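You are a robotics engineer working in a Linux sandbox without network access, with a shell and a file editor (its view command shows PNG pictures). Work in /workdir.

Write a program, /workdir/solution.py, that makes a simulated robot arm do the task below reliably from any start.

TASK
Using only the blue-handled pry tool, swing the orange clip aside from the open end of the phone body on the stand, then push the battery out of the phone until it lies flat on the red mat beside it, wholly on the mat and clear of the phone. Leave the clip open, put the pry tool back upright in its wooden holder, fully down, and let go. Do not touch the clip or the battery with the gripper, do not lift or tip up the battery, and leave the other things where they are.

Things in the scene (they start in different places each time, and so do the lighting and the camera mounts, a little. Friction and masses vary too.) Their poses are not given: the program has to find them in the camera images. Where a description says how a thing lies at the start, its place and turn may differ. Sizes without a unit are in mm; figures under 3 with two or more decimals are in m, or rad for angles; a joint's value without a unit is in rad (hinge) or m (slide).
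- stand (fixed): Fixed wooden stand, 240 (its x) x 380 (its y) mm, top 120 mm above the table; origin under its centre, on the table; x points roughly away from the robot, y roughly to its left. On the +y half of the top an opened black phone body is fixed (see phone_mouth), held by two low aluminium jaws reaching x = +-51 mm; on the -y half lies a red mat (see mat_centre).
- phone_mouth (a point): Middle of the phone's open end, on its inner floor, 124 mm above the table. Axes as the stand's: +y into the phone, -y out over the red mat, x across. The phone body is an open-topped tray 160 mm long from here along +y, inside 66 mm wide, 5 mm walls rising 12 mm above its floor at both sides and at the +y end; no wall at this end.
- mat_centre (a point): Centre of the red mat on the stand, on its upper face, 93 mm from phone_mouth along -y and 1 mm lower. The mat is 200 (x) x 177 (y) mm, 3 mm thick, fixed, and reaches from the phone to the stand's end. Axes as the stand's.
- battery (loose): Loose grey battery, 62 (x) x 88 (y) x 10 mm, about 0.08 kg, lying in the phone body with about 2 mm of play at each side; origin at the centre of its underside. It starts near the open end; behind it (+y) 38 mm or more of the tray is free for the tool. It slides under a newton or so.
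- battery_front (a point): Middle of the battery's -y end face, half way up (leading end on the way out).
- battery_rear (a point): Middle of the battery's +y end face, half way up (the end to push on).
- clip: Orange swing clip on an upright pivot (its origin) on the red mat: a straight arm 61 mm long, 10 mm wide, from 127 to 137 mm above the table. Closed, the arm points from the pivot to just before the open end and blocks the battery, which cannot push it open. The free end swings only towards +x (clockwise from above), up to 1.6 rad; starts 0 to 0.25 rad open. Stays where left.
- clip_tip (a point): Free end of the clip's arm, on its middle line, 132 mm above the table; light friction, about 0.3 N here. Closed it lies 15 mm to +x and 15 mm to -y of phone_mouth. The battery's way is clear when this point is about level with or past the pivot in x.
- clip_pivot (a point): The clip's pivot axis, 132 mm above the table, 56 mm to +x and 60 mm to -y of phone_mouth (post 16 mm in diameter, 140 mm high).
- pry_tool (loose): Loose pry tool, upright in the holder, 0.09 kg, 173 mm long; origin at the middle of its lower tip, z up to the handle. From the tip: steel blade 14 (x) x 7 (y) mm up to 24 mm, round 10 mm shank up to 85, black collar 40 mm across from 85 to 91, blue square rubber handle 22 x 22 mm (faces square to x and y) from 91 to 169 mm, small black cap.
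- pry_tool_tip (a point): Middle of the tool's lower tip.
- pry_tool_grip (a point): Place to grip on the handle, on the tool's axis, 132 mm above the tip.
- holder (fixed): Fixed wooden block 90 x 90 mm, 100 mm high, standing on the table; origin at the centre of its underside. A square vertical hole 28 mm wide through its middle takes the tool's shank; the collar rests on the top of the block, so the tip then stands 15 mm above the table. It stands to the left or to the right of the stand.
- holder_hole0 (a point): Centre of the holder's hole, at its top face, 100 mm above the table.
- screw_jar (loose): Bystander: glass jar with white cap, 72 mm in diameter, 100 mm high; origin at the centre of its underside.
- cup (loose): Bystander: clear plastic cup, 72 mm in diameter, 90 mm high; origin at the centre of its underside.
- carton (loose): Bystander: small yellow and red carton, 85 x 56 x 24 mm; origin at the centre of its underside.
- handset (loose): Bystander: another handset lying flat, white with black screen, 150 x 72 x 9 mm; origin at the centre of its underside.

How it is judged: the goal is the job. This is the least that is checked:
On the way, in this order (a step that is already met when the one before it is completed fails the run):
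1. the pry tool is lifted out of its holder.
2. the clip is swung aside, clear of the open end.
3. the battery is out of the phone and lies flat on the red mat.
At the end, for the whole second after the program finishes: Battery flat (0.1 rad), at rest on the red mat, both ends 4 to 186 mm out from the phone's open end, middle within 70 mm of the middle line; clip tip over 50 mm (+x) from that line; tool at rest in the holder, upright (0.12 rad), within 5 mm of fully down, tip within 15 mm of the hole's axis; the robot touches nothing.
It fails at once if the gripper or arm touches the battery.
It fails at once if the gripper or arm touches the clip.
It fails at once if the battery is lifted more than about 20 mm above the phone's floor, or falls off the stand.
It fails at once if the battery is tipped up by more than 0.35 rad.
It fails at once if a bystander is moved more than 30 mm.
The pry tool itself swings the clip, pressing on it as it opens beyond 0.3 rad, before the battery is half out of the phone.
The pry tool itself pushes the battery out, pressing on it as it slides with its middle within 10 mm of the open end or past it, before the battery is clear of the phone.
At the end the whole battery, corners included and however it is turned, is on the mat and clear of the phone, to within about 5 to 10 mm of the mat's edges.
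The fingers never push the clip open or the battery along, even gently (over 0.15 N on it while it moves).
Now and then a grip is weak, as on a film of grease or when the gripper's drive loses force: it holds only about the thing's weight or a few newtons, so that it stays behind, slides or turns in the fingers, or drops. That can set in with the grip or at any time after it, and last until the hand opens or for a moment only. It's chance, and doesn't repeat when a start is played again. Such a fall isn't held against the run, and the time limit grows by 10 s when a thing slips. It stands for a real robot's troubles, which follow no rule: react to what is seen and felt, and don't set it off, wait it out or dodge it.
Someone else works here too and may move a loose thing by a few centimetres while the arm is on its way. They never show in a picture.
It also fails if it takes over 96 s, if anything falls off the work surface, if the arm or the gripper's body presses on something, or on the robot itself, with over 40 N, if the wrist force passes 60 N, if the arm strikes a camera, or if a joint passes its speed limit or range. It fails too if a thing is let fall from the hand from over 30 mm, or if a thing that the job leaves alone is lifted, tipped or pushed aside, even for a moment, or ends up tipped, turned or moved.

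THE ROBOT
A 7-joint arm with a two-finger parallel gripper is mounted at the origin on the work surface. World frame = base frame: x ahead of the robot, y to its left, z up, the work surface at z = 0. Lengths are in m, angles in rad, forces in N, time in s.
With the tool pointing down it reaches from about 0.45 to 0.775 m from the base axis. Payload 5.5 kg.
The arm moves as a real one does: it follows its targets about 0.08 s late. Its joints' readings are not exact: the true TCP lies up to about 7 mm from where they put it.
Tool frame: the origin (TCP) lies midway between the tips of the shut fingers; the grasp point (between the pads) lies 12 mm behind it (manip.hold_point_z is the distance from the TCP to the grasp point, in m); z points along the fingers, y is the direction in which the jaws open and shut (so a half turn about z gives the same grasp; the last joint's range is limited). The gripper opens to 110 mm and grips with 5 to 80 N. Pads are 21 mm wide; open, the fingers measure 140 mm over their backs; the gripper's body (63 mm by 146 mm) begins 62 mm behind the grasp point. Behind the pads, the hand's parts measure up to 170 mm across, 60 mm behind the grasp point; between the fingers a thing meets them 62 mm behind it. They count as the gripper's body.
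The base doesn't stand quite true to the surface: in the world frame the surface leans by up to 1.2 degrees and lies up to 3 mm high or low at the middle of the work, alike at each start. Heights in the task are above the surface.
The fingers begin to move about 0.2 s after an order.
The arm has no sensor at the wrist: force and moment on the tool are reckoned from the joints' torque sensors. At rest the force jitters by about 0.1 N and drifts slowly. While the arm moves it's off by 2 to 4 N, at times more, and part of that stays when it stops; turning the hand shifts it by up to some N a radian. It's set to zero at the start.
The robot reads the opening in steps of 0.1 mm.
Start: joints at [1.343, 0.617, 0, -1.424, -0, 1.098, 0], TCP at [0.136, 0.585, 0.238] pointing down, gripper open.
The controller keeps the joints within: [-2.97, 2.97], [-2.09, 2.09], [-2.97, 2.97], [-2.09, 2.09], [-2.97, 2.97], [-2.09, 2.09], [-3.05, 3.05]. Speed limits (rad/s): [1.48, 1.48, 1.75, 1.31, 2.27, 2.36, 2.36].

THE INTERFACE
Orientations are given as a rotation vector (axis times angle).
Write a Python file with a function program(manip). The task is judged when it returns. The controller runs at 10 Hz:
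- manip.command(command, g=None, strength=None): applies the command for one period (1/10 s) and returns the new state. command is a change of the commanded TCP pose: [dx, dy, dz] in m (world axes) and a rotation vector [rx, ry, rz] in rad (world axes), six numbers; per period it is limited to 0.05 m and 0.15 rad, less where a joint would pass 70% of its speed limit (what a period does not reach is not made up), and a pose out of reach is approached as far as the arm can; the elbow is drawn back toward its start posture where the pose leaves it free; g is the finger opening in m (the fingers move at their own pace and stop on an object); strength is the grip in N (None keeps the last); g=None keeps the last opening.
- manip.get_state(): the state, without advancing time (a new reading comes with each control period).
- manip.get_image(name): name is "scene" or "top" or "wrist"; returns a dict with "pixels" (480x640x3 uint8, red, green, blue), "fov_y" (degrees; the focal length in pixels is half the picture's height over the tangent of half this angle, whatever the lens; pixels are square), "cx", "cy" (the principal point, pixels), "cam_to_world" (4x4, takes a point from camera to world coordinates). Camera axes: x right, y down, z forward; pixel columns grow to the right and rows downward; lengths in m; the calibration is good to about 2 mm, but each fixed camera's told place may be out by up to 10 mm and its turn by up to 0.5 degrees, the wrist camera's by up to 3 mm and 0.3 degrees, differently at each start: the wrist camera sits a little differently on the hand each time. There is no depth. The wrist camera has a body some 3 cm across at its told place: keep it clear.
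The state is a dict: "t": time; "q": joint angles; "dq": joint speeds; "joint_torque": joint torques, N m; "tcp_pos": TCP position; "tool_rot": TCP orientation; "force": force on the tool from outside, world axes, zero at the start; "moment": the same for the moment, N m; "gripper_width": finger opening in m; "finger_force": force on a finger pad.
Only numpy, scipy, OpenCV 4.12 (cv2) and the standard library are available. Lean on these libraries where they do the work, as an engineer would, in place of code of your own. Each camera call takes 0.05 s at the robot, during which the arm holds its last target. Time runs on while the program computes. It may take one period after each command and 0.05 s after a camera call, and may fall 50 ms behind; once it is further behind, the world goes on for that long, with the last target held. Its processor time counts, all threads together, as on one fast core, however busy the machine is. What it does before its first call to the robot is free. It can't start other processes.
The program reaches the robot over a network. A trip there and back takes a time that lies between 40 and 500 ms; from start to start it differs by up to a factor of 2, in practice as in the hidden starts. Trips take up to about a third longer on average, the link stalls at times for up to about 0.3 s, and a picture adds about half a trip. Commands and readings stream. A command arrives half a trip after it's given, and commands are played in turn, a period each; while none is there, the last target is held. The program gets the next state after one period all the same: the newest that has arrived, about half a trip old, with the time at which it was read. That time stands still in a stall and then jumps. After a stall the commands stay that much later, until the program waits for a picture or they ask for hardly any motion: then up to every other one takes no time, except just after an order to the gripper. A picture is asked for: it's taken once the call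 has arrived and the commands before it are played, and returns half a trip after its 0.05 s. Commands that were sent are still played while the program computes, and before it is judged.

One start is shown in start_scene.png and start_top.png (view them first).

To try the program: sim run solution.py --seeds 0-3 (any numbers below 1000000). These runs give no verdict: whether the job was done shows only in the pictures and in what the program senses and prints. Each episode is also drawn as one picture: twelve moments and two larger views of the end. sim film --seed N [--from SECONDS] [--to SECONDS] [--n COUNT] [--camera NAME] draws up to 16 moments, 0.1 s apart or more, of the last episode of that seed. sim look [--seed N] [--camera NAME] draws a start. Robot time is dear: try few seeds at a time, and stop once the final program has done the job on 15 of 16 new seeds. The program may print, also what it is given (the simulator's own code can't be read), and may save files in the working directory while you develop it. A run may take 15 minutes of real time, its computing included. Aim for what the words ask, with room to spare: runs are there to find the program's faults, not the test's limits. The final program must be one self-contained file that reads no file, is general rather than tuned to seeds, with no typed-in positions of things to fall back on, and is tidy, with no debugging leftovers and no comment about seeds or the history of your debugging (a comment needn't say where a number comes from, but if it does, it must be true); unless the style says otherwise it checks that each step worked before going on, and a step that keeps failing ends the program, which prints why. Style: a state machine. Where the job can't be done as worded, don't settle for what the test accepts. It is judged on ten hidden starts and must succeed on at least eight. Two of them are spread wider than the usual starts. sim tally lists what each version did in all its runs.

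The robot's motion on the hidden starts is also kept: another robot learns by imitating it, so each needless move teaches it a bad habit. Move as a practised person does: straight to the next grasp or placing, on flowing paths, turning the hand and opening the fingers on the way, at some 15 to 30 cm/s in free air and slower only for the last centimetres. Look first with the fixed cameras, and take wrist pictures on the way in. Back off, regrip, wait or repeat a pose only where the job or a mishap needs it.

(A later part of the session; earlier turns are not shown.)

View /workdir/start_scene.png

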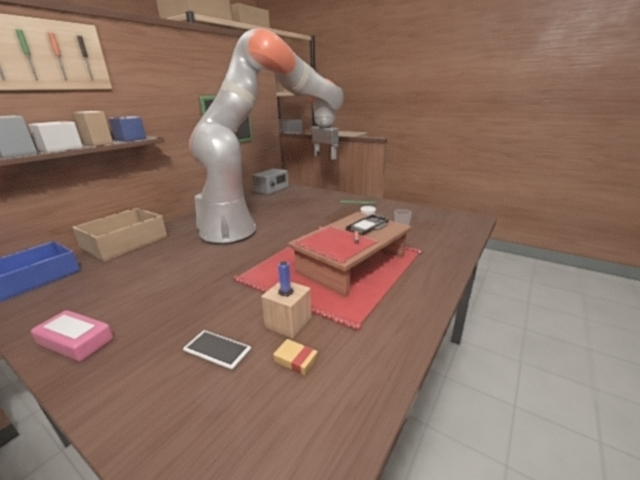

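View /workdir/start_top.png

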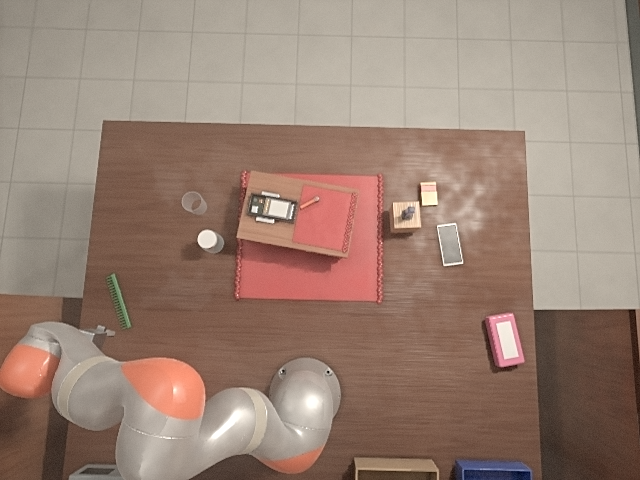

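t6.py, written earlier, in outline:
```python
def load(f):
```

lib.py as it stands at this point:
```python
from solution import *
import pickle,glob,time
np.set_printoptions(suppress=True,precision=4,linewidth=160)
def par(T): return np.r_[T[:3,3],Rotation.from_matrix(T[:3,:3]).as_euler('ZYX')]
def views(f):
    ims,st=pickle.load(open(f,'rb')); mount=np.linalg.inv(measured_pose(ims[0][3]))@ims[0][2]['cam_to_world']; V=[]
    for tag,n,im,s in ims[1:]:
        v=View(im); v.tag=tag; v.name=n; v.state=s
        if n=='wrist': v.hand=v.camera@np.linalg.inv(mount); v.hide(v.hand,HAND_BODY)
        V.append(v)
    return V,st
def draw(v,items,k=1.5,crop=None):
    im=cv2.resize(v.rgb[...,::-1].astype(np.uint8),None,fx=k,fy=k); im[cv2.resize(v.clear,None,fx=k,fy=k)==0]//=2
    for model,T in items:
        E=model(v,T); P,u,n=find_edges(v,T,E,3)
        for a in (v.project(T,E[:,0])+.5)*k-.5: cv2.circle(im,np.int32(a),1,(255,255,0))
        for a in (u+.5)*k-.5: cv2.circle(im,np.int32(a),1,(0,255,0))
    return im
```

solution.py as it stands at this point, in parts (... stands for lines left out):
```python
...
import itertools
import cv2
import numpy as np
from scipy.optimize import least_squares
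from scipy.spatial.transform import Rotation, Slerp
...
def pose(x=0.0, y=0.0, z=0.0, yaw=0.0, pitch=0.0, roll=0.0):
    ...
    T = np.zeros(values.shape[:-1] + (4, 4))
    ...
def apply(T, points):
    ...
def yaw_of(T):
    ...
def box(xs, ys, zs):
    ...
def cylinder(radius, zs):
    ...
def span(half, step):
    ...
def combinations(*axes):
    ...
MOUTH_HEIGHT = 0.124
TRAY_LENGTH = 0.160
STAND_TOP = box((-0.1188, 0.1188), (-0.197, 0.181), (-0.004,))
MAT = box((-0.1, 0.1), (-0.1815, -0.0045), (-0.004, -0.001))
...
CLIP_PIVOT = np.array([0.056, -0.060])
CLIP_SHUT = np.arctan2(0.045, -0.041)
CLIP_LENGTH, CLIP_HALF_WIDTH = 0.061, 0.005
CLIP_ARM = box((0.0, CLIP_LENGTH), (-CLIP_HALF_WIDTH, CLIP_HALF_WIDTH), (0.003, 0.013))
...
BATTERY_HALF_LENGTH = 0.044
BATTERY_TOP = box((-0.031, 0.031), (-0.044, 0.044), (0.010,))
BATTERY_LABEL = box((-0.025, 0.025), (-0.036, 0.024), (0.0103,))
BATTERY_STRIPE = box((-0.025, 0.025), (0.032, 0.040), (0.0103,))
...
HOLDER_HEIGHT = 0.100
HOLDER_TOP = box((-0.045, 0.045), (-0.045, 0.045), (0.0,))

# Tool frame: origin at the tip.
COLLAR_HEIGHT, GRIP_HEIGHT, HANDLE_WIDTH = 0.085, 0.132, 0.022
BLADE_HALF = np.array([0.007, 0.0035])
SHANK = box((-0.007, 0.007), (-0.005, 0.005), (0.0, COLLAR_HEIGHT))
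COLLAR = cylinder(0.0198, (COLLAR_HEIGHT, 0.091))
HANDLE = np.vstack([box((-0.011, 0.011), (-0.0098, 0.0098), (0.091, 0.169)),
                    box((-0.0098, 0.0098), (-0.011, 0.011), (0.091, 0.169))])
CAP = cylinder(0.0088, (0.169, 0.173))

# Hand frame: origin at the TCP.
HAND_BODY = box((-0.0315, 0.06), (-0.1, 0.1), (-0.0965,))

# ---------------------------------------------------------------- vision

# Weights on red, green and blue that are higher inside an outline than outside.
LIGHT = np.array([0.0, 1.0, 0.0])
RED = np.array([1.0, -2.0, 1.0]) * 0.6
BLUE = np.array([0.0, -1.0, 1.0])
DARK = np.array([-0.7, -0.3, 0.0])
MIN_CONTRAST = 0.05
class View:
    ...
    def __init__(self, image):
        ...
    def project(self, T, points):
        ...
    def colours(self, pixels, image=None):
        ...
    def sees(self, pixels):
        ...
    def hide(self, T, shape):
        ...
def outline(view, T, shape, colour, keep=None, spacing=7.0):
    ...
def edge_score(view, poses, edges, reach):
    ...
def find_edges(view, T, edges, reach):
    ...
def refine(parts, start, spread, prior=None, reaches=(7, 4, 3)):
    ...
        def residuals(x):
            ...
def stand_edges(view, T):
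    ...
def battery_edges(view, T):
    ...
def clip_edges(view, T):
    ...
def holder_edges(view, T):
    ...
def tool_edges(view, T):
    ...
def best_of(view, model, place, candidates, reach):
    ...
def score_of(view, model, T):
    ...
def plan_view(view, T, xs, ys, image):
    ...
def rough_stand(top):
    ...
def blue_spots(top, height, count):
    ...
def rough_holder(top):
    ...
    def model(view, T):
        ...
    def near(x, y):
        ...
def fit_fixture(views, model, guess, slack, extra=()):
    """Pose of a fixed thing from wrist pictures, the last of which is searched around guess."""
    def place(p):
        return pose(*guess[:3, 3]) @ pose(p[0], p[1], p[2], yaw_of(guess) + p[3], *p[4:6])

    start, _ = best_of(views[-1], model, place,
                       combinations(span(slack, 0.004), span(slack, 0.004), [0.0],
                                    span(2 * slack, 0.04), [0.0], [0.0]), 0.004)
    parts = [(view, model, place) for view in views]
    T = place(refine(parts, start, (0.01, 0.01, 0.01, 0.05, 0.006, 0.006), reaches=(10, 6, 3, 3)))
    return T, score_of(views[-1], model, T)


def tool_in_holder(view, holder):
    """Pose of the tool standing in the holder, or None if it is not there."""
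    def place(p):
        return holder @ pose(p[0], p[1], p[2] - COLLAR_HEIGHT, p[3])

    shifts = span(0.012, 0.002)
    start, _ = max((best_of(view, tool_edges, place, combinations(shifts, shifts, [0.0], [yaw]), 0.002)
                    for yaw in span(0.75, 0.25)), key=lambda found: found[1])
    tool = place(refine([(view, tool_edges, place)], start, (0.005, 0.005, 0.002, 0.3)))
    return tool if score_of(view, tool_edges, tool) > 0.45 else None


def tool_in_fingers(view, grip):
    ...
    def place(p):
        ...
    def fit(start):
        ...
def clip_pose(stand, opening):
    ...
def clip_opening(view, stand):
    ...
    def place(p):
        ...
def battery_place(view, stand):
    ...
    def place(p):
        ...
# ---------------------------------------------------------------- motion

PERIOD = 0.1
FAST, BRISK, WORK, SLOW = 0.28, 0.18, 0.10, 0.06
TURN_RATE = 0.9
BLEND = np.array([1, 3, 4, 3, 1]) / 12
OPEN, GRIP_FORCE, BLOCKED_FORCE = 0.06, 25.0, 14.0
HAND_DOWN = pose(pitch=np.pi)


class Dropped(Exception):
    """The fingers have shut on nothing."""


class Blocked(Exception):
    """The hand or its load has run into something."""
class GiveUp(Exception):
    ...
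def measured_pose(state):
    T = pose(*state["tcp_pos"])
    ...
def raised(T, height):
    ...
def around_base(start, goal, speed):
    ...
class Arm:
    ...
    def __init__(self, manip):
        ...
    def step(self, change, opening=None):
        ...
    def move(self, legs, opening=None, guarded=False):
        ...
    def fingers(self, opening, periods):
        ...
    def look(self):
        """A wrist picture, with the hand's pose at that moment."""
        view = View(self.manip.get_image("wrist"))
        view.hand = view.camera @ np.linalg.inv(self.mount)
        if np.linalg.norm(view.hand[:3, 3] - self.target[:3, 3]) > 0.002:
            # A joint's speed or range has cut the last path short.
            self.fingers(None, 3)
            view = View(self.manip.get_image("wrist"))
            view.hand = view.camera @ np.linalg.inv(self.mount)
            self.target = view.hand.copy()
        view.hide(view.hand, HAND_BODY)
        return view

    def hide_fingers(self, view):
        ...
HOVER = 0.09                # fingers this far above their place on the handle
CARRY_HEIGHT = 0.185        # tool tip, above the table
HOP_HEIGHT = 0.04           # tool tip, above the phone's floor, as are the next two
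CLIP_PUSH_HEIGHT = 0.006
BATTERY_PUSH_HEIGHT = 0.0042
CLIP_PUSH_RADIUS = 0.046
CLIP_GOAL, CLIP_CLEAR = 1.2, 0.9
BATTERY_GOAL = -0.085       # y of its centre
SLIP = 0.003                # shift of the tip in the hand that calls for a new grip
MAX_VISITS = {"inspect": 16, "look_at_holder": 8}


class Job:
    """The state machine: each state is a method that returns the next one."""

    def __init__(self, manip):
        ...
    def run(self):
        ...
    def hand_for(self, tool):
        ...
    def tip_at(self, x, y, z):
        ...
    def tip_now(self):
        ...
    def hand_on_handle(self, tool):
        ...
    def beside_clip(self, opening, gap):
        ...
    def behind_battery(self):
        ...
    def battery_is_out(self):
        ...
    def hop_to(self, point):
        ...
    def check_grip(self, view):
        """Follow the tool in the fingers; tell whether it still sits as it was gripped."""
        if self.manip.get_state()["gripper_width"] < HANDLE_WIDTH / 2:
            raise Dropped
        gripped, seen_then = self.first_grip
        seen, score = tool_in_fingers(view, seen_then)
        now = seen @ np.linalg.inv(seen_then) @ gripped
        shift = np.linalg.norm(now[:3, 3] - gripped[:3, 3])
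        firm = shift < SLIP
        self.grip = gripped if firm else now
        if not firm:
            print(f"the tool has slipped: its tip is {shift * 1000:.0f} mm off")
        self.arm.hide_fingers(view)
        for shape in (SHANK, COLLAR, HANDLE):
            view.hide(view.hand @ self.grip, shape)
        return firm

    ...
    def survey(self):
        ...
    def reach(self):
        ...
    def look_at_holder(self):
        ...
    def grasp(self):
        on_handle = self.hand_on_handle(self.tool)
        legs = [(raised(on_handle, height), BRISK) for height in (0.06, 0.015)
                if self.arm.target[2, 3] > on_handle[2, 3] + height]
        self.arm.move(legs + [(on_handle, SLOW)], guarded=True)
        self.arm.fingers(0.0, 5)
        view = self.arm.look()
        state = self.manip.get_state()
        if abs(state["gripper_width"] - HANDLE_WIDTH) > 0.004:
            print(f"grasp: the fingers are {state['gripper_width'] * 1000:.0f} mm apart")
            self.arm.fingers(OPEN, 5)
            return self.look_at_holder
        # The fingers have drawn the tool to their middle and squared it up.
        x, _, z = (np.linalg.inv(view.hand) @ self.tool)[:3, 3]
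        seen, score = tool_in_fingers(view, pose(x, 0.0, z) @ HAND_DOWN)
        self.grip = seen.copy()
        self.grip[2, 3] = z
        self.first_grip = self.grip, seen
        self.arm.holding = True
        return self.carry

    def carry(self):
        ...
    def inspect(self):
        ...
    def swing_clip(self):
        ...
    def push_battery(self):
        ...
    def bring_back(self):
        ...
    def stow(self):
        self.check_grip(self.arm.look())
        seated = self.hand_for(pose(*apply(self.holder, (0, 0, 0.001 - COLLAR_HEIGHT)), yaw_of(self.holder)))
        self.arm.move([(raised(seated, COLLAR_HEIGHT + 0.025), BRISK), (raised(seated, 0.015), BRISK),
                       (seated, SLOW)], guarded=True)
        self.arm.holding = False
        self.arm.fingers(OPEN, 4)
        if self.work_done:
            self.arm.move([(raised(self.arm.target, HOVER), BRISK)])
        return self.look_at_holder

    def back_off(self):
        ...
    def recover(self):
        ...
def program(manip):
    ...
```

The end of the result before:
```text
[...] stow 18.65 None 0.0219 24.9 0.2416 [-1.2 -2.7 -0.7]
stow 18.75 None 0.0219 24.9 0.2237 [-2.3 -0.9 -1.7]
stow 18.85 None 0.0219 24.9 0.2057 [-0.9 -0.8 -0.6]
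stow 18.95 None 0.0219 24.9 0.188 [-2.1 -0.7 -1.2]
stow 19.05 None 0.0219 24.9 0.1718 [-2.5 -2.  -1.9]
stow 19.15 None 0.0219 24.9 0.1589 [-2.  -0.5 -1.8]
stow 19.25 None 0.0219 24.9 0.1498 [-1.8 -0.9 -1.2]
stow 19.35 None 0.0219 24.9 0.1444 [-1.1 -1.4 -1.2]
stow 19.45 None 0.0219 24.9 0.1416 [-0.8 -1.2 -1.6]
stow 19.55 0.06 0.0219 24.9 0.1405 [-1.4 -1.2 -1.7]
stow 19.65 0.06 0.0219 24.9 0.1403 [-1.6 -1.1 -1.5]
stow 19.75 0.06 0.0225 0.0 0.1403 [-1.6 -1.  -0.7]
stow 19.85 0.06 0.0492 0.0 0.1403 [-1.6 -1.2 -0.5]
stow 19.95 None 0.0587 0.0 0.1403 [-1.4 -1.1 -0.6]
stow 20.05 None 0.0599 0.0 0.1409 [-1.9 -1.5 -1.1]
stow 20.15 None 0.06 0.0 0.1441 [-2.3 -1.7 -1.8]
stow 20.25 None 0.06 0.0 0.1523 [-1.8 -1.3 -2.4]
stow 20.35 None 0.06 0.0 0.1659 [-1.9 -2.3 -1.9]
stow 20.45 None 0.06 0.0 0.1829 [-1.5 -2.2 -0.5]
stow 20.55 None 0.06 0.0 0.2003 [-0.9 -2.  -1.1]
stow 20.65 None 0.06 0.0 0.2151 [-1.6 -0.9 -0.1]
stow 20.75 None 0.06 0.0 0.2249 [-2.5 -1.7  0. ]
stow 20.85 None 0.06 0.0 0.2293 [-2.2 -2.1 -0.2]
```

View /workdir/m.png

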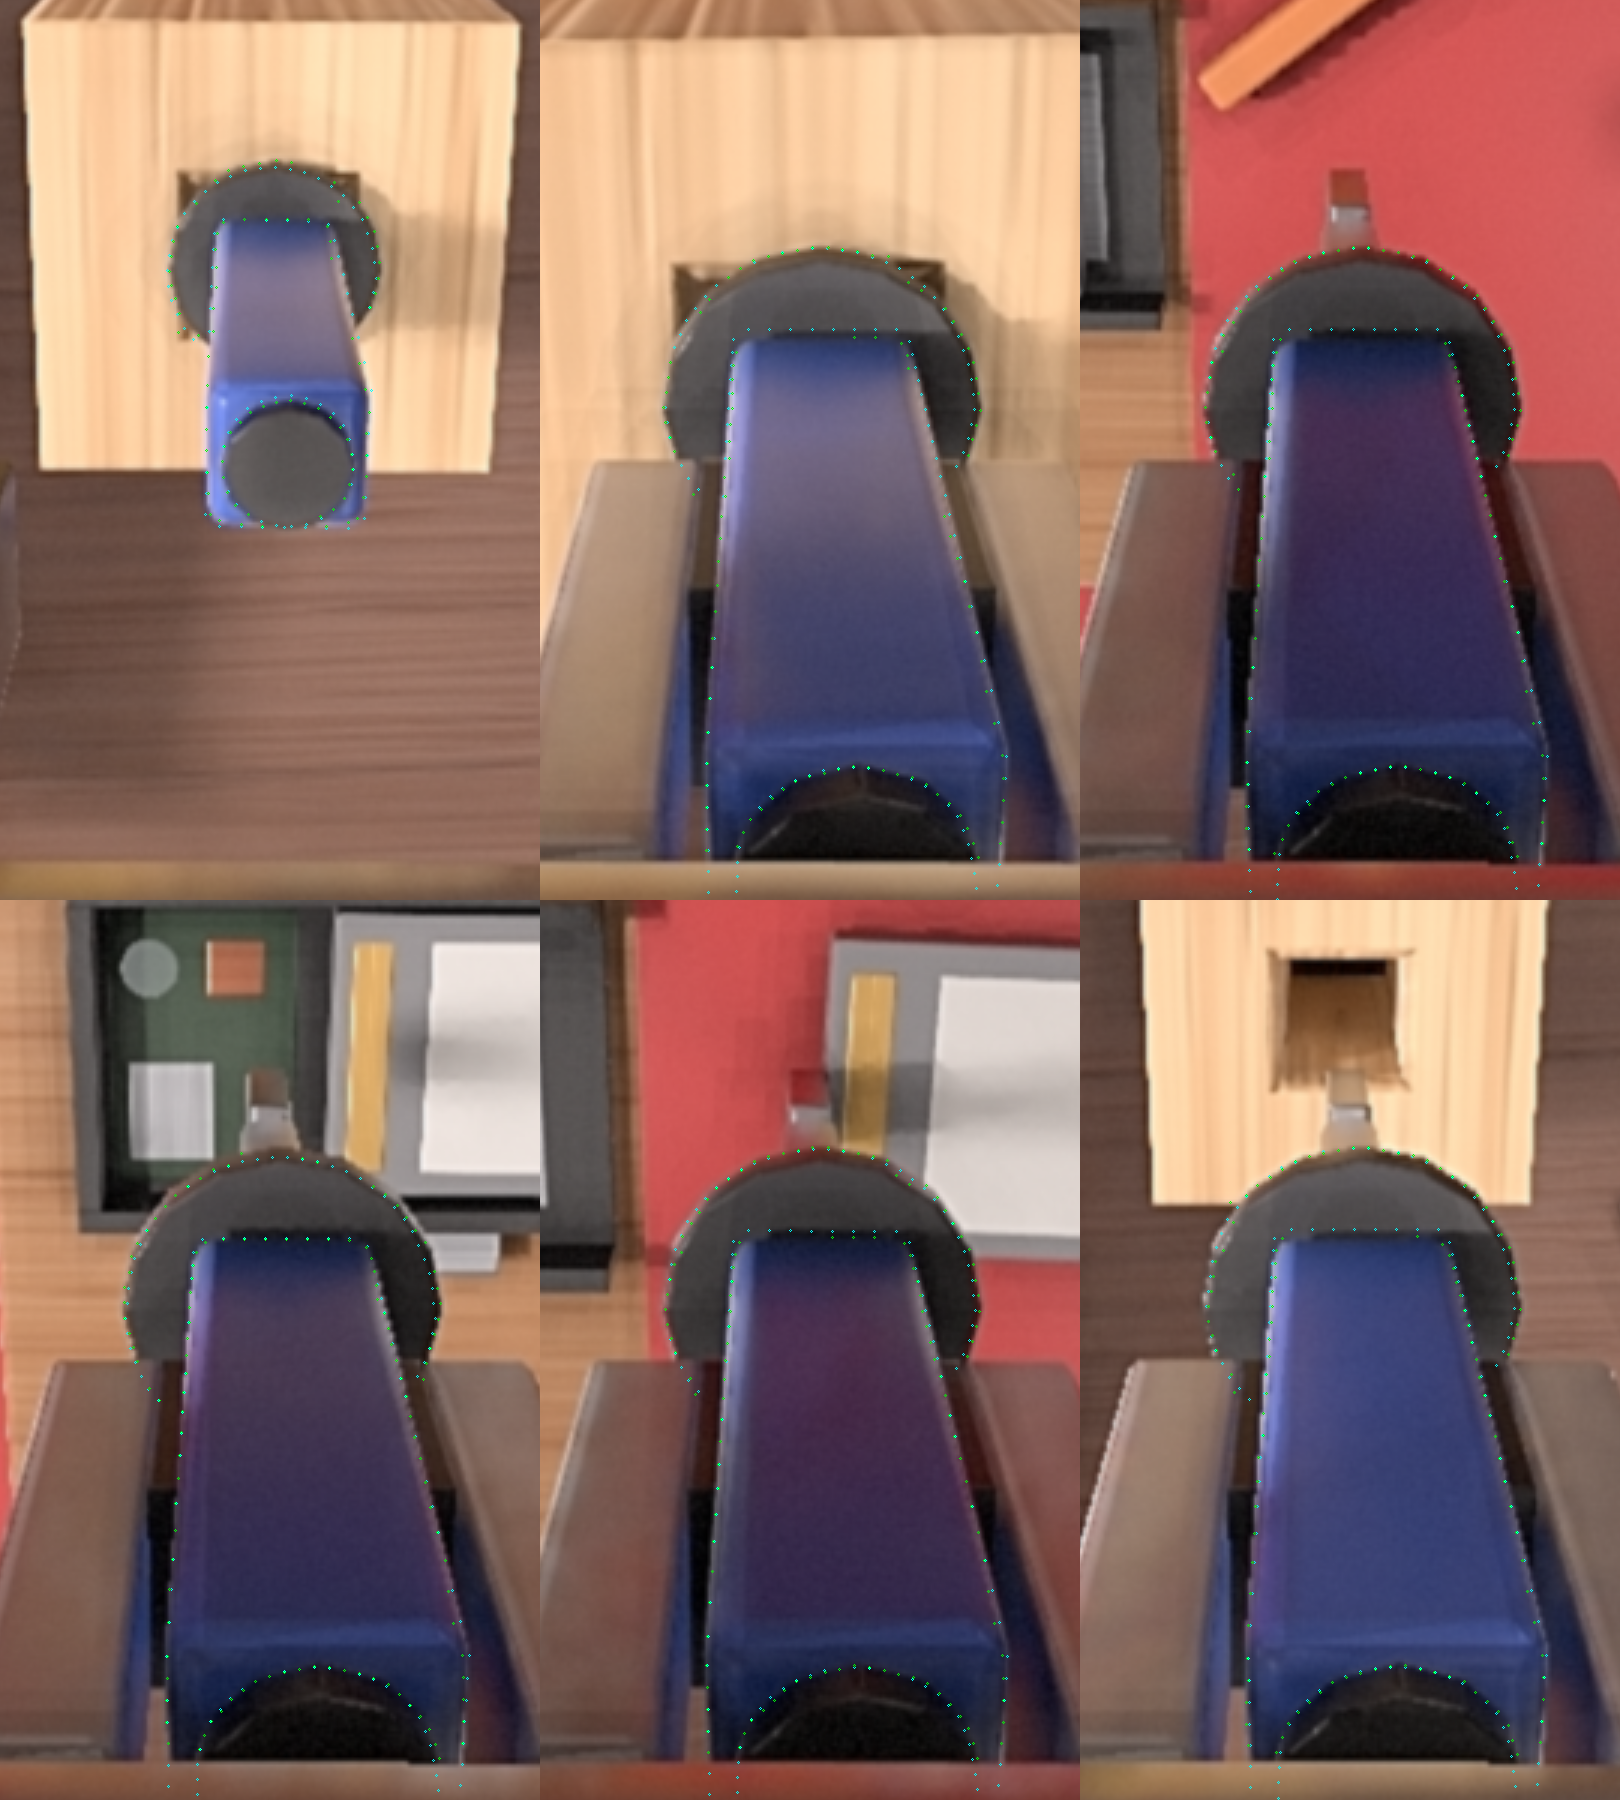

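```bash
cd /workdir; cat > t8.py <<'E'
from lib import *
import t6, solution as S
runs=[]
for f in sorted(glob.glob('data/run_*')):
    s,h,V=t6.load(f); vs=[View(im) for t,im,st in pickle.load(open(f,'rb'))[2] if t in('hover','low','pre')]
    for v in vs: v.clear[425:]=0
    hv=[V[t] for t in('hover','low','pre','lift')]
    H,_=fit_fixture(hv,holder_edges,pose(h[1],h[2],.1,h[3]),.024)
    pl=lambda p:H@pose(*p[:4])@np.diag([p[4],p[5],1,1])
    print('holder scale',refine([(v,holder_edges,pl) for v in hv],[0,0,0,0,1,1],[.01,.01,.01,.1,.1,.1],reaches=(4,3,3)))
    runs.append((H,vs,par(np.linalg.inv(H)@tool_in_holder(vs[0],H))))
def shapes(q):
    cr,hw,ch,zb,zt,r,z0,z1=q
    return [(cylinder(cr,(.085,.091)),DARK),(np.vstack([box((-hw,hw),(-hw+ch,hw-ch),(zb,zt)),box((-hw+ch,hw-ch),(-hw,hw),(zb,zt))]),BLUE),(cylinder(r,(z0,z1)),-BLUE)]
q0=np.array([.0198,.011,.0012,.092,.168,.009,.169,.173])
x=np.r_[q0,np.concatenate([[r[2][0],r[2][1],r[2][3],0] for r in runs])]
def dist(hull,u): return np.array([cv2.pointPolygonTest(hull,(float(a),float(b)),True) for a,b in u])
for reach in(6,4,3,3):
    M=[]
    T=lambda x,k:runs[k][0]@pose(x[8+4*k],x[9+4*k],-.085+x[11+4*k],x[10+4*k])
    for k,(H,vs,_) in enumerate(runs):
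        for v in vs:
            sh=shapes(x[:8])
            for j,(s,c) in enumerate(sh):
                P,u,n=find_edges(v,T(x,k),outline(v,T(x,k),s,c,spacing=4),reach)
                if j==0: u=u[dist(cv2.convexHull(v.project(T(x,k),sh[1][0]).astype(np.float32)),u)<-5]
                M.append((k,v,j,u))
    def res(x):
        sh=shapes(x[:8]); return np.concatenate([dist(cv2.convexHull(v.project(T(x,k),sh[j][0]).astype(np.float32)),u) for k,v,j,u in M]+[(x[:8]-q0)/.002,x[11::4]/.0003])
    def jac(x): r=res(x); return np.array([(res(x+2e-5*e)-r)/2e-5 for e in np.eye(len(x))]).T
    r=least_squares(res,x,jac,loss='cauchy',f_scale=reach/4,x_scale=.001,max_nfev=15); x=r.x; print(x*1000,np.median(abs(r.fun)))
E
python3 t8.py
```

```text
holder scale [-0.0003 -0.     -0.0012  0.0007  1.0044  1.006 ]
holder scale [ 0.0001  0.      0.0003 -0.      0.9976  1.0014]
[  19.8806   10.4981    1.7506   92.2789  169.2521    8.4076  169.6084  173.604    -1.488    -1.8298  -53.139     0.0251   -1.2994   -0.1469 -102.4451
   -0.2123] 0.7543429350110966
[  19.842    10.4738    1.8836   92.2337  169.3837    8.3488  169.5387  173.785    -1.4662   -1.819   -52.4505    0.0318   -1.3381   -0.2141 -100.9237
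   -0.3004] 0.7841732396471188
[  19.8191   10.4986    1.9388   92.2569  169.3398    8.3123  169.4673  173.8547   -1.4808   -1.7904  -51.723     0.0636   -1.3616   -0.1946 -101.5098
   -0.3043] 0.7434815693734196
[  19.819    10.4972    1.939    92.2569  169.3399    8.3118  169.4675  173.8549   -1.4815   -1.7908  -51.723     0.064    -1.362    -0.196  -101.5099
   -0.3042] 0.7203609752571642
```

```bash
cd /workdir; python3 - <<'E'
s=open('t8.py').read()
s=s.replace("[r[2][0],r[2][1],r[2][3],0] for","[r[2][0],r[2][1],r[2][3],0,0,0] for").replace("pose(x[8+4*k],x[9+4*k],-.085+x[11+4*k],x[10+4*k])","pose(x[8+6*k],x[9+6*k],x[11+6*k],x[10+6*k],x[12+6*k],x[13+6*k])@pose(z=-.085)").replace("x[11::4]/.0003","x[11::6]/.002").replace("x_scale=.001,max_nfev=15","x_scale='jac',max_nfev=30")
s+='''
out=[]
for k,(H,vs,_) in enumerate(runs):
  for v in vs:
    im=draw(v,[((lambda v,T,s=s,c=c:outline(v,T,s,c,spacing=4)),T(x,k)) for s,c in shapes(x[:8])],4); out.append(im[640:1760,1140:1740])
cv2.imwrite('m.png',np.vstack([np.hstack(out[:3]),np.hstack(out[3:])]))
'''
open('t8.py','w').write(s)
E
python3 t8.py
```

View /workdir/m.png

```text
holder scale [-0.0003 -0.     -0.0012  0.0007  1.0044  1.006 ]
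holder scale [ 0.0001  0.      0.0003 -0.      0.9976  1.0014]
[  19.7639   10.5342    1.8951   92.6098  168.7379    8.5807  169.5036  172.6454   -1.4196   -1.2757  -48.4397   -0.4962   -6.0321   10.2563   -1.2012
   -0.5746 -115.2208   -0.0443   -3.9046   -7.8358] 0.6912196481671065
[  19.7639   10.5342    1.8951   92.6098  168.7379    8.5807  169.5036  172.6454   -1.4196   -1.2757  -48.4397   -0.4962   -6.0321   10.2563   -1.2012
   -0.5746 -115.2209   -0.0443   -3.9046   -7.8358] 0.7087126343739747
[  19.7639   10.5342    1.8951   92.6098  168.7379    8.5807  169.5036  172.6454   -1.4196   -1.2757  -48.4397   -0.4962   -6.0321   10.2563   -1.2012
   -0.5746 -115.2209   -0.0443   -3.9046   -7.8358] 0.6946756475585926
[  19.7639   10.5342    1.8951   92.6098  168.7379    8.5807  169.5036  172.6454   -1.4196   -1.2757  -48.4397   -0.4962   -6.0321   10.2563   -1.2012
   -0.5746 -115.2209   -0.0443   -3.9046   -7.8358] 0.6946756475585926
```

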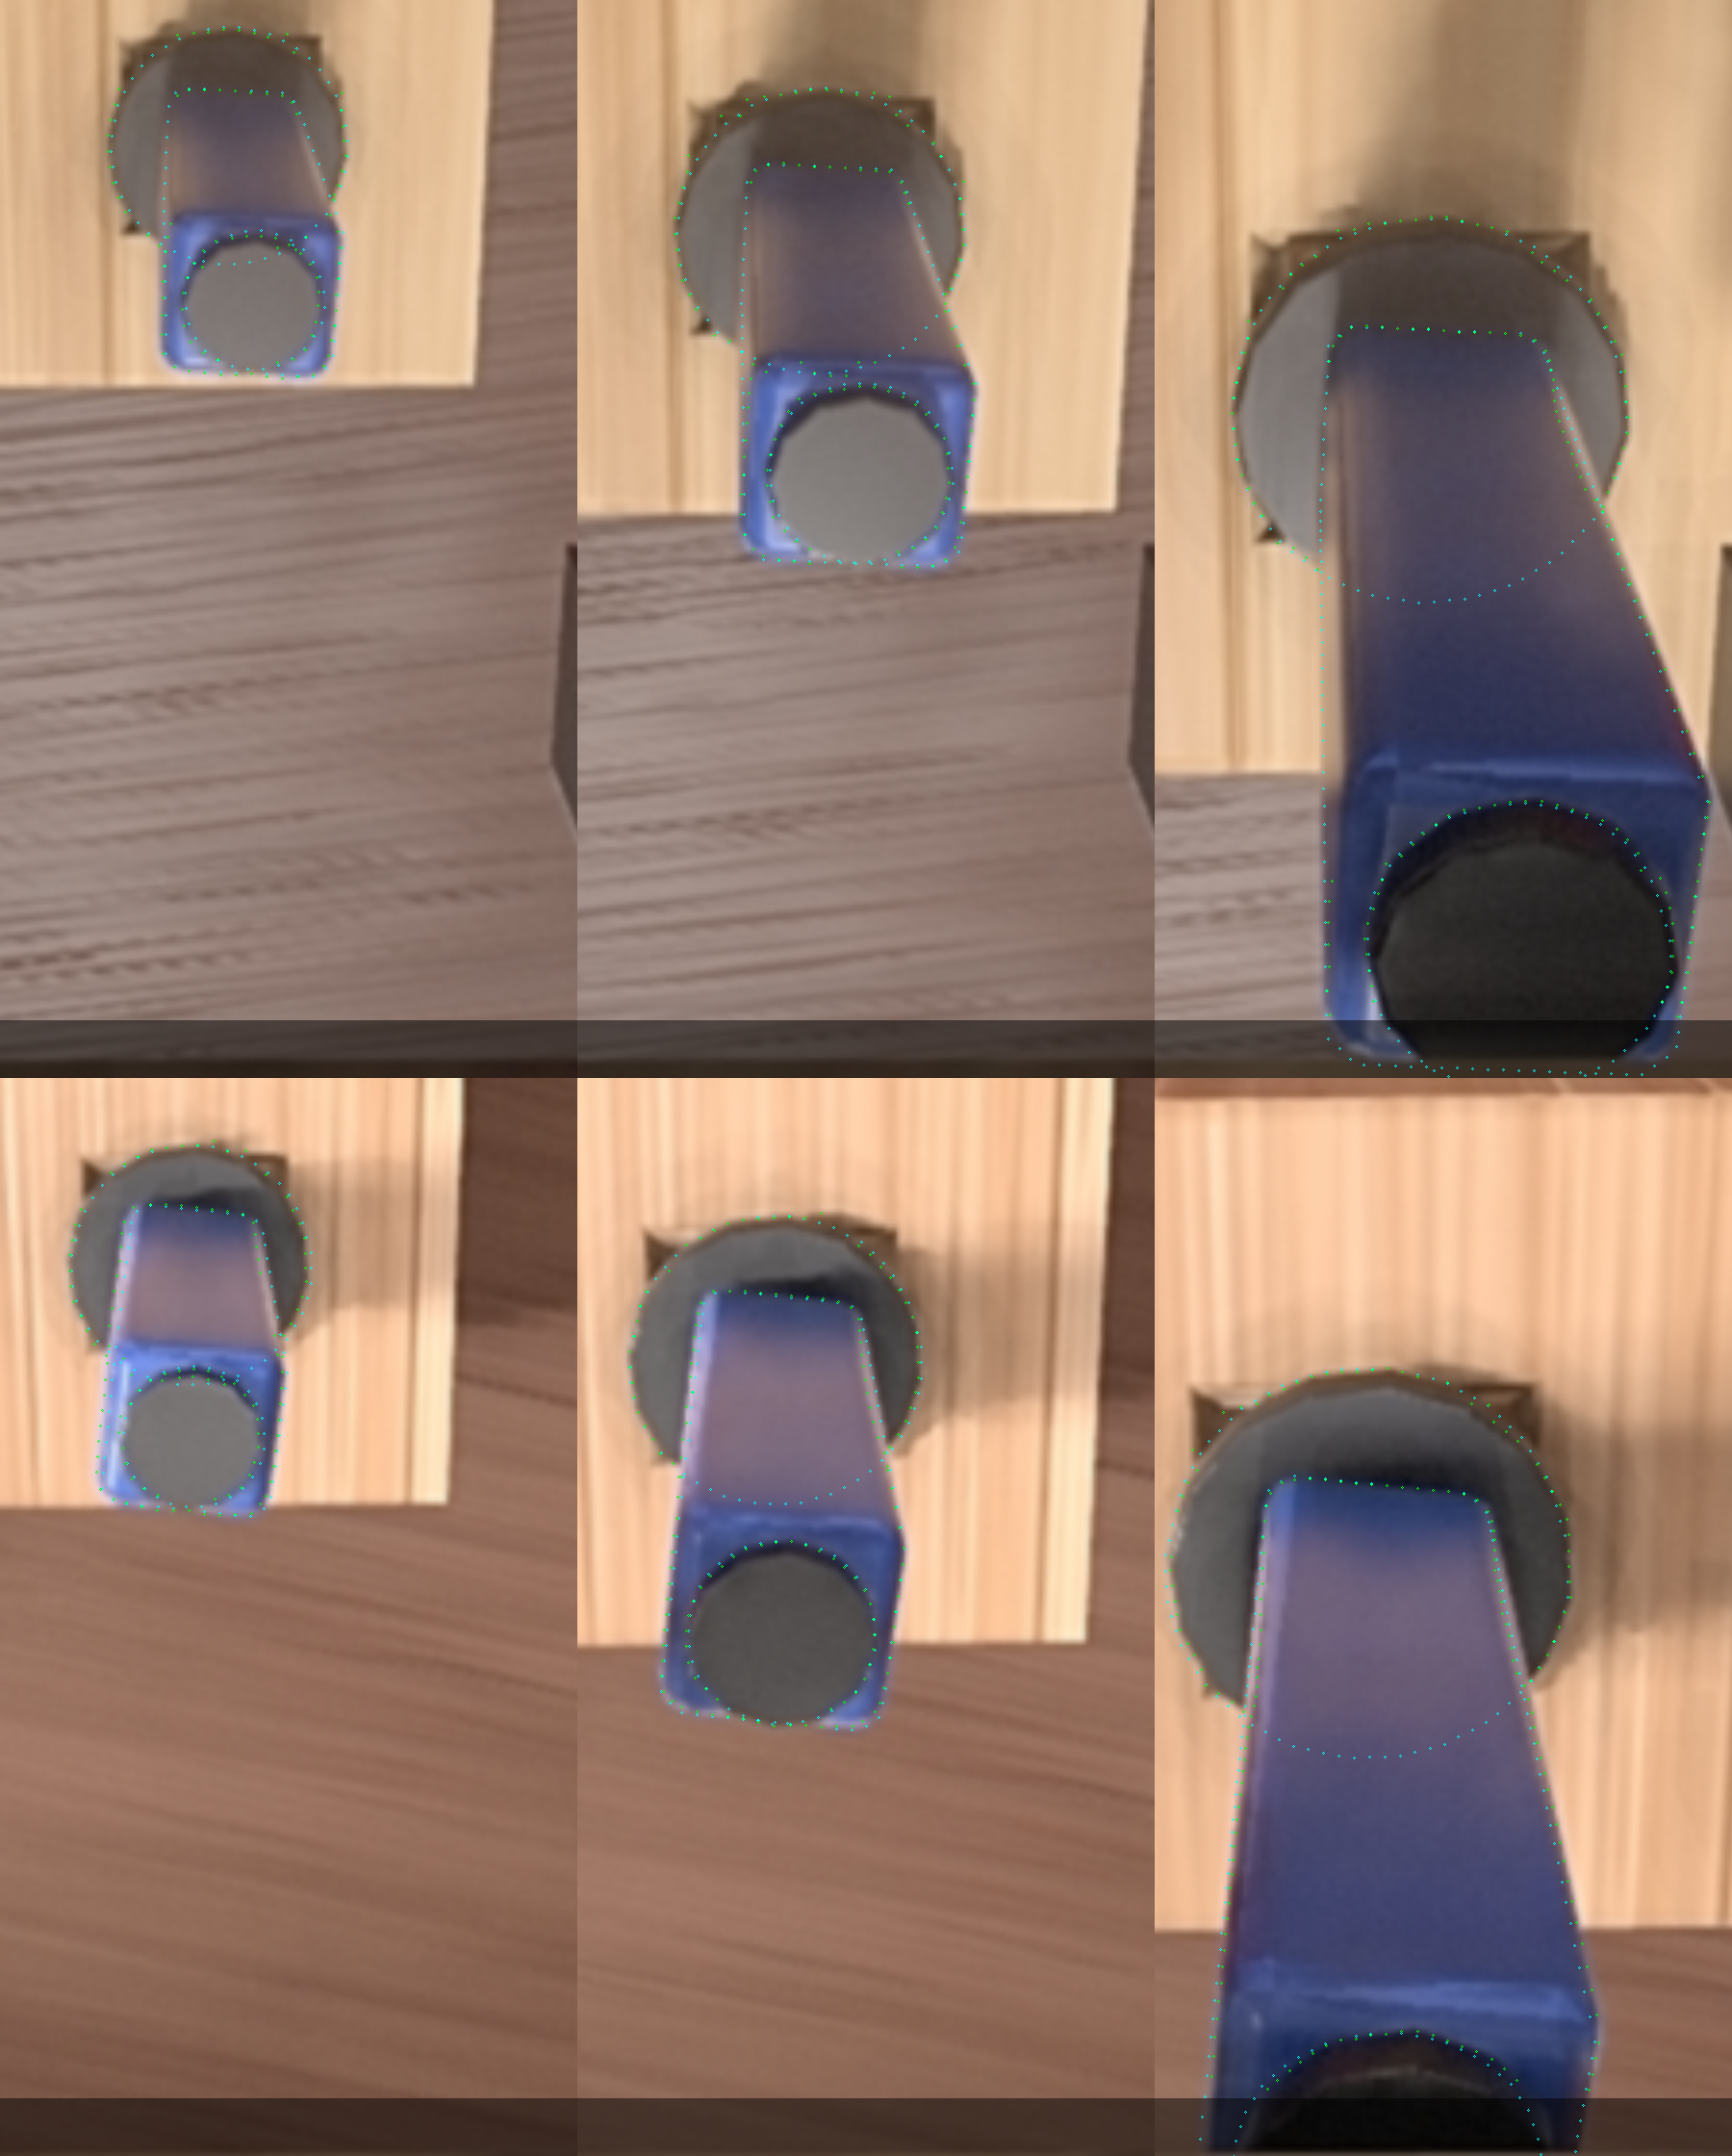

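```bash
cd /workdir; python3 - <<'E'
s=open('p1.py').read()
s=s.replace('''HANDLE = np.vstack([box((-0.011, 0.011), (-0.0098, 0.0098), (0.091, 0.169)),
                    box((-0.0098, 0.0098), (-0.011, 0.011), (0.091, 0.169))])
CAP = cylinder(0.0088, (0.169, 0.173))

# Hand frame: origin at the TCP.
HAND_BODY = box((-0.0315, 0.06), (-0.1, 0.1), (-0.0965,))
''','''HANDLE = np.vstack([box((-0.0107, 0.0107), (-0.009, 0.009), (0.0925, 0.1688)),  # rounded edges
                    box((-0.009, 0.009), (-0.0107, 0.0107), (0.0925, 0.1688))])
CAP = cylinder(0.0087, (0.1693, 0.173))
''')
s=s.replace('''    def place(p):
        return holder @ pose(p[0], p[1], p[2] - COLLAR_HEIGHT, p[3])''','''    def place(p):
        return holder @ pose(p[0], p[1], -COLLAR_HEIGHT, p[2])''').replace("combinations(shifts, shifts, [0.0], [yaw])","combinations(shifts, shifts, [yaw])").replace("(0.005, 0.005, 0.002, 0.3)","(0.005, 0.005, 0.3)")
open('p1.py','w').write(s)
s=open('p2.py').read()
s=s.replace("        view.hide(view.hand, HAND_BODY)\n","        view.clear[BODY_ROW:] = 0\n").replace("HAND_DOWN = pose(pitch=np.pi)\n","HAND_DOWN = pose(pitch=np.pi)\nBODY_ROW = 426              # the gripper's body fills the wrist picture below this row\n")
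s=s.replace('''        x, _, z = (np.linalg.inv(view.hand) @ self.tool)[:3, 3]
        seen, score = tool_in_fingers(view, pose(x, 0.0, z) @ HAND_DOWN)
        self.grip = seen.copy()
        self.grip[2, 3] = z
''','''        self.holder, _ = fit_fixture(self.holder_views + [view], holder_edges, self.holder, 0.0)
        x = (np.linalg.inv(view.hand) @ self.tool)[0, 3]
        z = (np.linalg.inv(view.hand) @ raised(self.holder, -COLLAR_HEIGHT))[2, 3]
        seen, score = tool_in_fingers(view, pose(x, 0.0, z) @ HAND_DOWN)
        self.grip = pose(x, seen[1, 3], z) @ HAND_DOWN
''')
s=s.replace("self.arm.fingers(0.0, 5)","self.arm.fingers(0.0, 4)").replace("self.arm.fingers(OPEN, 4)","self.arm.fingers(OPEN, 3)")
s=s.replace('''        shift = np.linalg.norm(now[:3, 3] - gripped[:3, 3])
        firm = shift < SLIP
''','''        shift = now[:3, 3] - gripped[:3, 3]
        firm = (abs(shift) < SLIP).all()
''').replace("{shift * 1000:.0f}","{np.linalg.norm(shift) * 1000:.0f}").replace("SLIP = 0.003                #","SLIP = (0.005, 0.005, 0.0028)  #")
open('p2.py','w').write(s)
E
sed -i 's/v.hide(v.hand,HAND_BODY)/v.clear[426:]=0/' lib.py
cat > touch.py <<'E'

def _touch(self,x,y,name,deep=0):
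    self.arm.move([(self.tip_at(x,y,0.03),BRISK),(self.tip_at(x,y,0.004),SLOW)]); s=self.arm.fingers(None,3); f0=s['force'][2]; L=[]
    for k in range(25):
        s=self.arm.step(np.array([0,0,-.0005,0,0,0])); z=(np.linalg.inv(self.stand)@measured_pose(s)@self.grip)[2,3]; L.append((round(z*1e3,1),round(s['force'][2]-f0,1)))
        if s['force'][2]-f0>4: break
    print(name,[(float(a),float(b)) for a,b in L[-5:]])
    self.arm.move([(self.tip_at(x,y,0.04),BRISK)])
_pb=Job.push_battery
def push_battery(self):
    if not hasattr(self,'tt'):
        self.tt=1; x,y=self.behind_battery(); _touch(self,x,y,'floor(0)'); _touch(self,0,-.04,'mat(-1)')
    return _pb(self)
Job.push_battery=push_battery
E
cat p1.py p2.py > solution.py; cat solution.py touch.py dbg.py > dev.py; sim run dev.py --seeds 6-8
```

```text
seed 6: ran (44.84 s, 0.53 s of it while the program computed)
  peaks (forces smoothed over 0.04 s; joint_speed as a share of its limit): {'wrist_N': 3.35, 'joint_speed': 0.34}
  printed:
    0.2 survey w=0.1105 ff=0.0
    0.7 reach w=0.1105 ff=0.0
    3.0 look_at_holder w=0.0600 ff=0.0
          fit_fixture (array([ 0.3349,  0.4287,  0.0952, -0.3426, -0.0043,  0.0011]), 0.89)
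          tool_in_holder (array([ 0.001 , -0.0009, -0.085 , -0.124 ,  0.    ,  0.    ]), 0.81)
    3.3 grasp w=0.0600 ff=0.0
          fit_fixture (array([ 0.3352,  0.4285,  0.0953, -0.3446, -0.0031, -0.0031]), 0.67)
          tool_in_fingers (array([-0.0012, -0.0014,  0.1207, -0.    , -0.0163, -0.    ]), 0.86)
    5.1 carry w=0.0219 ff=24.9
    8.4 inspect w=0.0219 ff=24.9
          tool_in_fingers (array([-0.0017, -0.0013,  0.1222, -0.    , -0.0271, -0.    ]), 0.99)
          fit_fixture (array([ 0.5935, -0.0137,  0.1261, -0.0515, -0.0002,  0.0039]), 0.94)
          clip_opening (0.16, 0.95)
          battery_place (array([-0.0003,  0.0625, -0.0004]), 0.99)
    8.7 swing_clip w=0.0219 ff=24.9
    11.3 inspect w=0.0220 ff=11.3
          tool_in_fingers (array([-0.0011, -0.0012,  0.1222, -0.    , -0.0219, -0.    ]), 0.9)
          fit_fixture (array([ 0.5932, -0.0138,  0.1281, -0.0507, -0.0205,  0.0064]), 0.93)
          clip_opening (1.12, 0.98)
          battery_place (array([ 0.0005,  0.0628, -0.0036]), 0.99)
    11.6 push_battery w=0.0220 ff=11.3
    floor(0) [(-5.6, 1.5), (-6.1, 1.4), (-6.6, 1.2), (-7.1, 1.4), (-7.6, 1.4)]
    mat(-1) [(-5.1, 1.5), (-5.6, 1.7), (-6.1, 1.5), (-6.6, 1.7), (-7.1, 3.9)]
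    24.9 inspect w=0.0220 ff=11.3
          tool_in_fingers (array([-0.0024, -0.0013,  0.1123, -0.    , -0.035 , -0.    ]), 0.92)
    the tool has slipped: its tip is 9 mm off
          clip_opening (1.14, 0.94)
          battery_place (array([ 0.0009,  0.0614, -0.0035]), 0.98)
    25.2 bring_back w=0.0220 ff=11.3
    28.0 stow w=0.0220 ff=11.3
          tool_in_fingers (array([-0.0005, -0.0013,  0.1126,  0.    , -0.0147, -0.    ]), 0.9)
    the tool has slipped: its tip is 8 mm off
    29.9 look_at_holder w=0.0220 ff=11.3
          tool_in_holder (array([-0.0001, -0.0002, -0.085 , -0.0527,  0.    ,  0.    ]), 0.87)
    30.1 grasp w=0.0587 ff=0.0
          fit_fixture (array([ 0.3354,  0.4283,  0.0955, -0.3451, -0.0011, -0.0046]), 0.72)
          tool_in_fingers (array([-0.0009, -0.0014,  0.1203, -0.    , -0.0145,  0.    ]), 0.86)
    31.3 carry w=0.0220 ff=24.9
    34.1 inspect w=0.0220 ff=24.9
          tool_in_fingers (array([-0.0005, -0.0012,  0.1216, -0.    , -0.0181,  0.    ]), 0.91)
          clip_opening (1.12, 0.94)
          battery_place (array([ 0.0006,  0.0628, -0.0021]), 0.99)
    34.3 push_battery w=0.0220 ff=24.9
    37.2 inspect w=0.0220 ff=24.9
          tool_in_fingers (array([-0.0009, -0.0012,  0.1214, -0.    , -0.0201,  0.    ]), 0.96)
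          clip_opening (1.14, 0.94)
          battery_place (array([ 0.0009, -0.0837,  0.0113]), 0.99)
    37.5 bring_back w=0.0220 ff=24.9
    40.4 stow w=0.0220 ff=24.9
          tool_in_fingers (array([-0.0007, -0.0013,  0.1197, -0.    , -0.0115,  0.    ]), 0.91)
    43.3 look_at_holder w=0.0600 ff=0.0
          tool_in_holder (array([-0.0008, -0.0004, -0.085 ,  0.0265,  0.    ,  0.    ]), 0.81)
    done: the clip is open, the battery is on the mat, the tool is in its holder
seed 7: stopped at 25.27 s: the arm or the gripper's body pressed on something with over 40 N (gripper body/arm wrist3 on pry_tool_c4) (25.27 s, 0.51 s of it while the program computed)
  peaks (forces smoothed over 0.04 s; joint_speed as a share of its limit): {'wrist_N': 82.79, 'joint_speed': 0.3}
  printed:
    0.2 survey w=0.1105 ff=0.0
    0.7 reach w=0.1105 ff=0.0
    2.8 look_at_holder w=0.0600 ff=0.0
          fit_fixture (array([ 0.4848,  0.4298,  0.0971, -0.1692, -0.0013,  0.0001]), 0.67)
          tool_in_holder (array([-0.0083,  0.0017, -0.085 , -0.1012,  0.    ,  0.    ]), 0.9)
    3.1 grasp w=0.0600 ff=0.0
          fit_fixture (array([ 0.4879,  0.4292,  0.0971, -0.1698, -0.0058, -0.0008]), 0.63)
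          tool_in_fingers (array([-0.0014,  0.0005,  0.1217,  0.    , -0.0172, -0.    ]), 0.96)
    4.8 carry w=0.0219 ff=25.0
    7.6 inspect w=0.0219 ff=25.0
          tool_in_fingers (array([-0.0014,  0.0006,  0.1219, -0.    , -0.0179, -0.    ]), 0.97)
          fit_fixture (array([ 0.5591,  0.0638,  0.1256, -0.1111, -0.0198,  0.0025]), 0.93)
          clip_opening (0.21, 0.95)
          battery_place (array([-0.0009,  0.0653,  0.0099]), 0.98)
    7.9 swing_clip w=0.0219 ff=25.0
    10.5 inspect w=0.0219 ff=25.0
          tool_in_fingers (array([-0.0013,  0.0006,  0.1219, -0.    , -0.0171, -0.    ]), 0.9)
          fit_fixture (array([ 0.5589,  0.0637,  0.1257, -0.1102, -0.0206,  0.0033]), 0.84)
          clip_opening (1.15, 0.98)
          battery_place (array([-0.001 ,  0.0662,  0.0075]), 0.99)
    10.8 push_battery w=0.0219 ff=25.0
    floor(0) [(0.6, 1.0), (0.0, 1.1), (-0.5, 1.3), (-1.0, 1.5), (-1.3, 9.9)]
    mat(-1) [(0.5, -0.9), (0.0, -1.2), (-0.5, -1.2), (-1.0, 0.3), (-1.1, 14.4)]
    21.6 inspect w=0.0219 ff=25.0
          tool_in_fingers (array([-0.001 ,  0.0006,  0.122 ,  0.    , -0.016 , -0.    ]), 0.98)
          clip_opening (1.17, 0.95)
          battery_place (array([-0.0008, -0.0841,  0.0013]), 0.99)
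    21.9 bring_back w=0.0219 ff=25.0
    24.2 stow w=0.0219 ff=25.0
          tool_in_fingers (array([-0.0013,  0.0006,  0.1216, -0.    , -0.016 , -0.    ]), 0.97)
seed 8: ran (29.58 s, 0.53 s of it while the program computed)
  peaks (forces smoothed over 0.04 s; joint_speed as a share of its limit): {'wrist_N': 29.0, 'joint_speed': 0.33}
  printed:
    0.2 survey w=0.1105 ff=0.0
    0.7 reach w=0.1105 ff=0.0
    2.9 look_at_holder w=0.0600 ff=0.0
          fit_fixture (array([ 0.3671,  0.456 ,  0.0942, -0.2228, -0.003 ,  0.0016]), 0.91)
          tool_in_holder (array([-0.0002,  0.0005, -0.085 , -0.1138,  0.    ,  0.    ]), 0.84)
    3.2 grasp w=0.0600 ff=0.0
          fit_fixture (array([ 0.3675,  0.4561,  0.0943, -0.2245, -0.0055,  0.0038]), 0.73)
          tool_in_fingers (array([-0.0016,  0.0006,  0.1212, -0.    , -0.0184, -0.    ]), 0.91)
    5.0 carry w=0.0219 ff=25.0
    8.2 inspect w=0.0219 ff=25.0
          tool_in_fingers (array([-0.0013,  0.0006,  0.121 , -0.    , -0.0159, -0.    ]), 0.94)
          fit_fixture (array([ 0.4991, -0.0197,  0.1235,  0.1108, -0.0116, -0.0035]), 0.96)
          clip_opening (0.03, 0.88)
          battery_place (array([-0.    ,  0.0588, -0.0022]), 0.98)
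    8.5 swing_clip w=0.0219 ff=25.0
    11.2 inspect w=0.0219 ff=25.0
          tool_in_fingers (array([-0.001 ,  0.0007,  0.1203, -0.    , -0.0111, -0.    ]), 0.84)
          fit_fixture (array([ 0.4987, -0.0194,  0.1243,  0.1117, -0.0208, -0.0058]), 0.79)
          clip_opening (1.14, 0.97)
          battery_place (array([-0.0001,  0.0593, -0.0034]), 0.99)
    11.5 push_battery w=0.0219 ff=25.0
    floor(0) [(1.4, -0.8), (0.9, -0.8), (0.4, -0.5), (-0.1, -0.8), (-0.5, 8.0)]
    mat(-1) [(0.9, -0.3), (0.4, -0.2), (-0.1, -0.3), (-0.6, -0.5), (-0.8, 14.8)]
    22.0 inspect w=0.0219 ff=25.0
          tool_in_fingers (array([-0.0013,  0.0007,  0.1212, -0.    , -0.0162, -0.    ]), 0.92)
          clip_opening (1.17, 0.97)
          battery_place (array([ 0.0002, -0.0844, -0.006 ]), 0.97)
    22.3 bring_back w=0.0219 ff=25.0
    25.1 stow w=0.0219 ff=25.0
          tool_in_fingers (array([-0.0014,  0.0006,  0.1209, -0.    , -0.0157,  0.    ]), 0.95)
    28.0 look_at_holder w=0.0600 ff=0.0
          tool_in_holder (array([ 0.0002,  0.0005, -0.085 , -0.0221,  0.    ,  0.    ]), 0.84)
    done: the clip is open, the battery is on the mat, the tool is in its holder
seed 6 drawn, picture: /workdir/pics/film_18_6.png
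seed 7 drawn, picture: /workdir/pics/film_18_7.png
seed 8 drawn, picture: /workdir/pics/film_18_8.png
3 run
```

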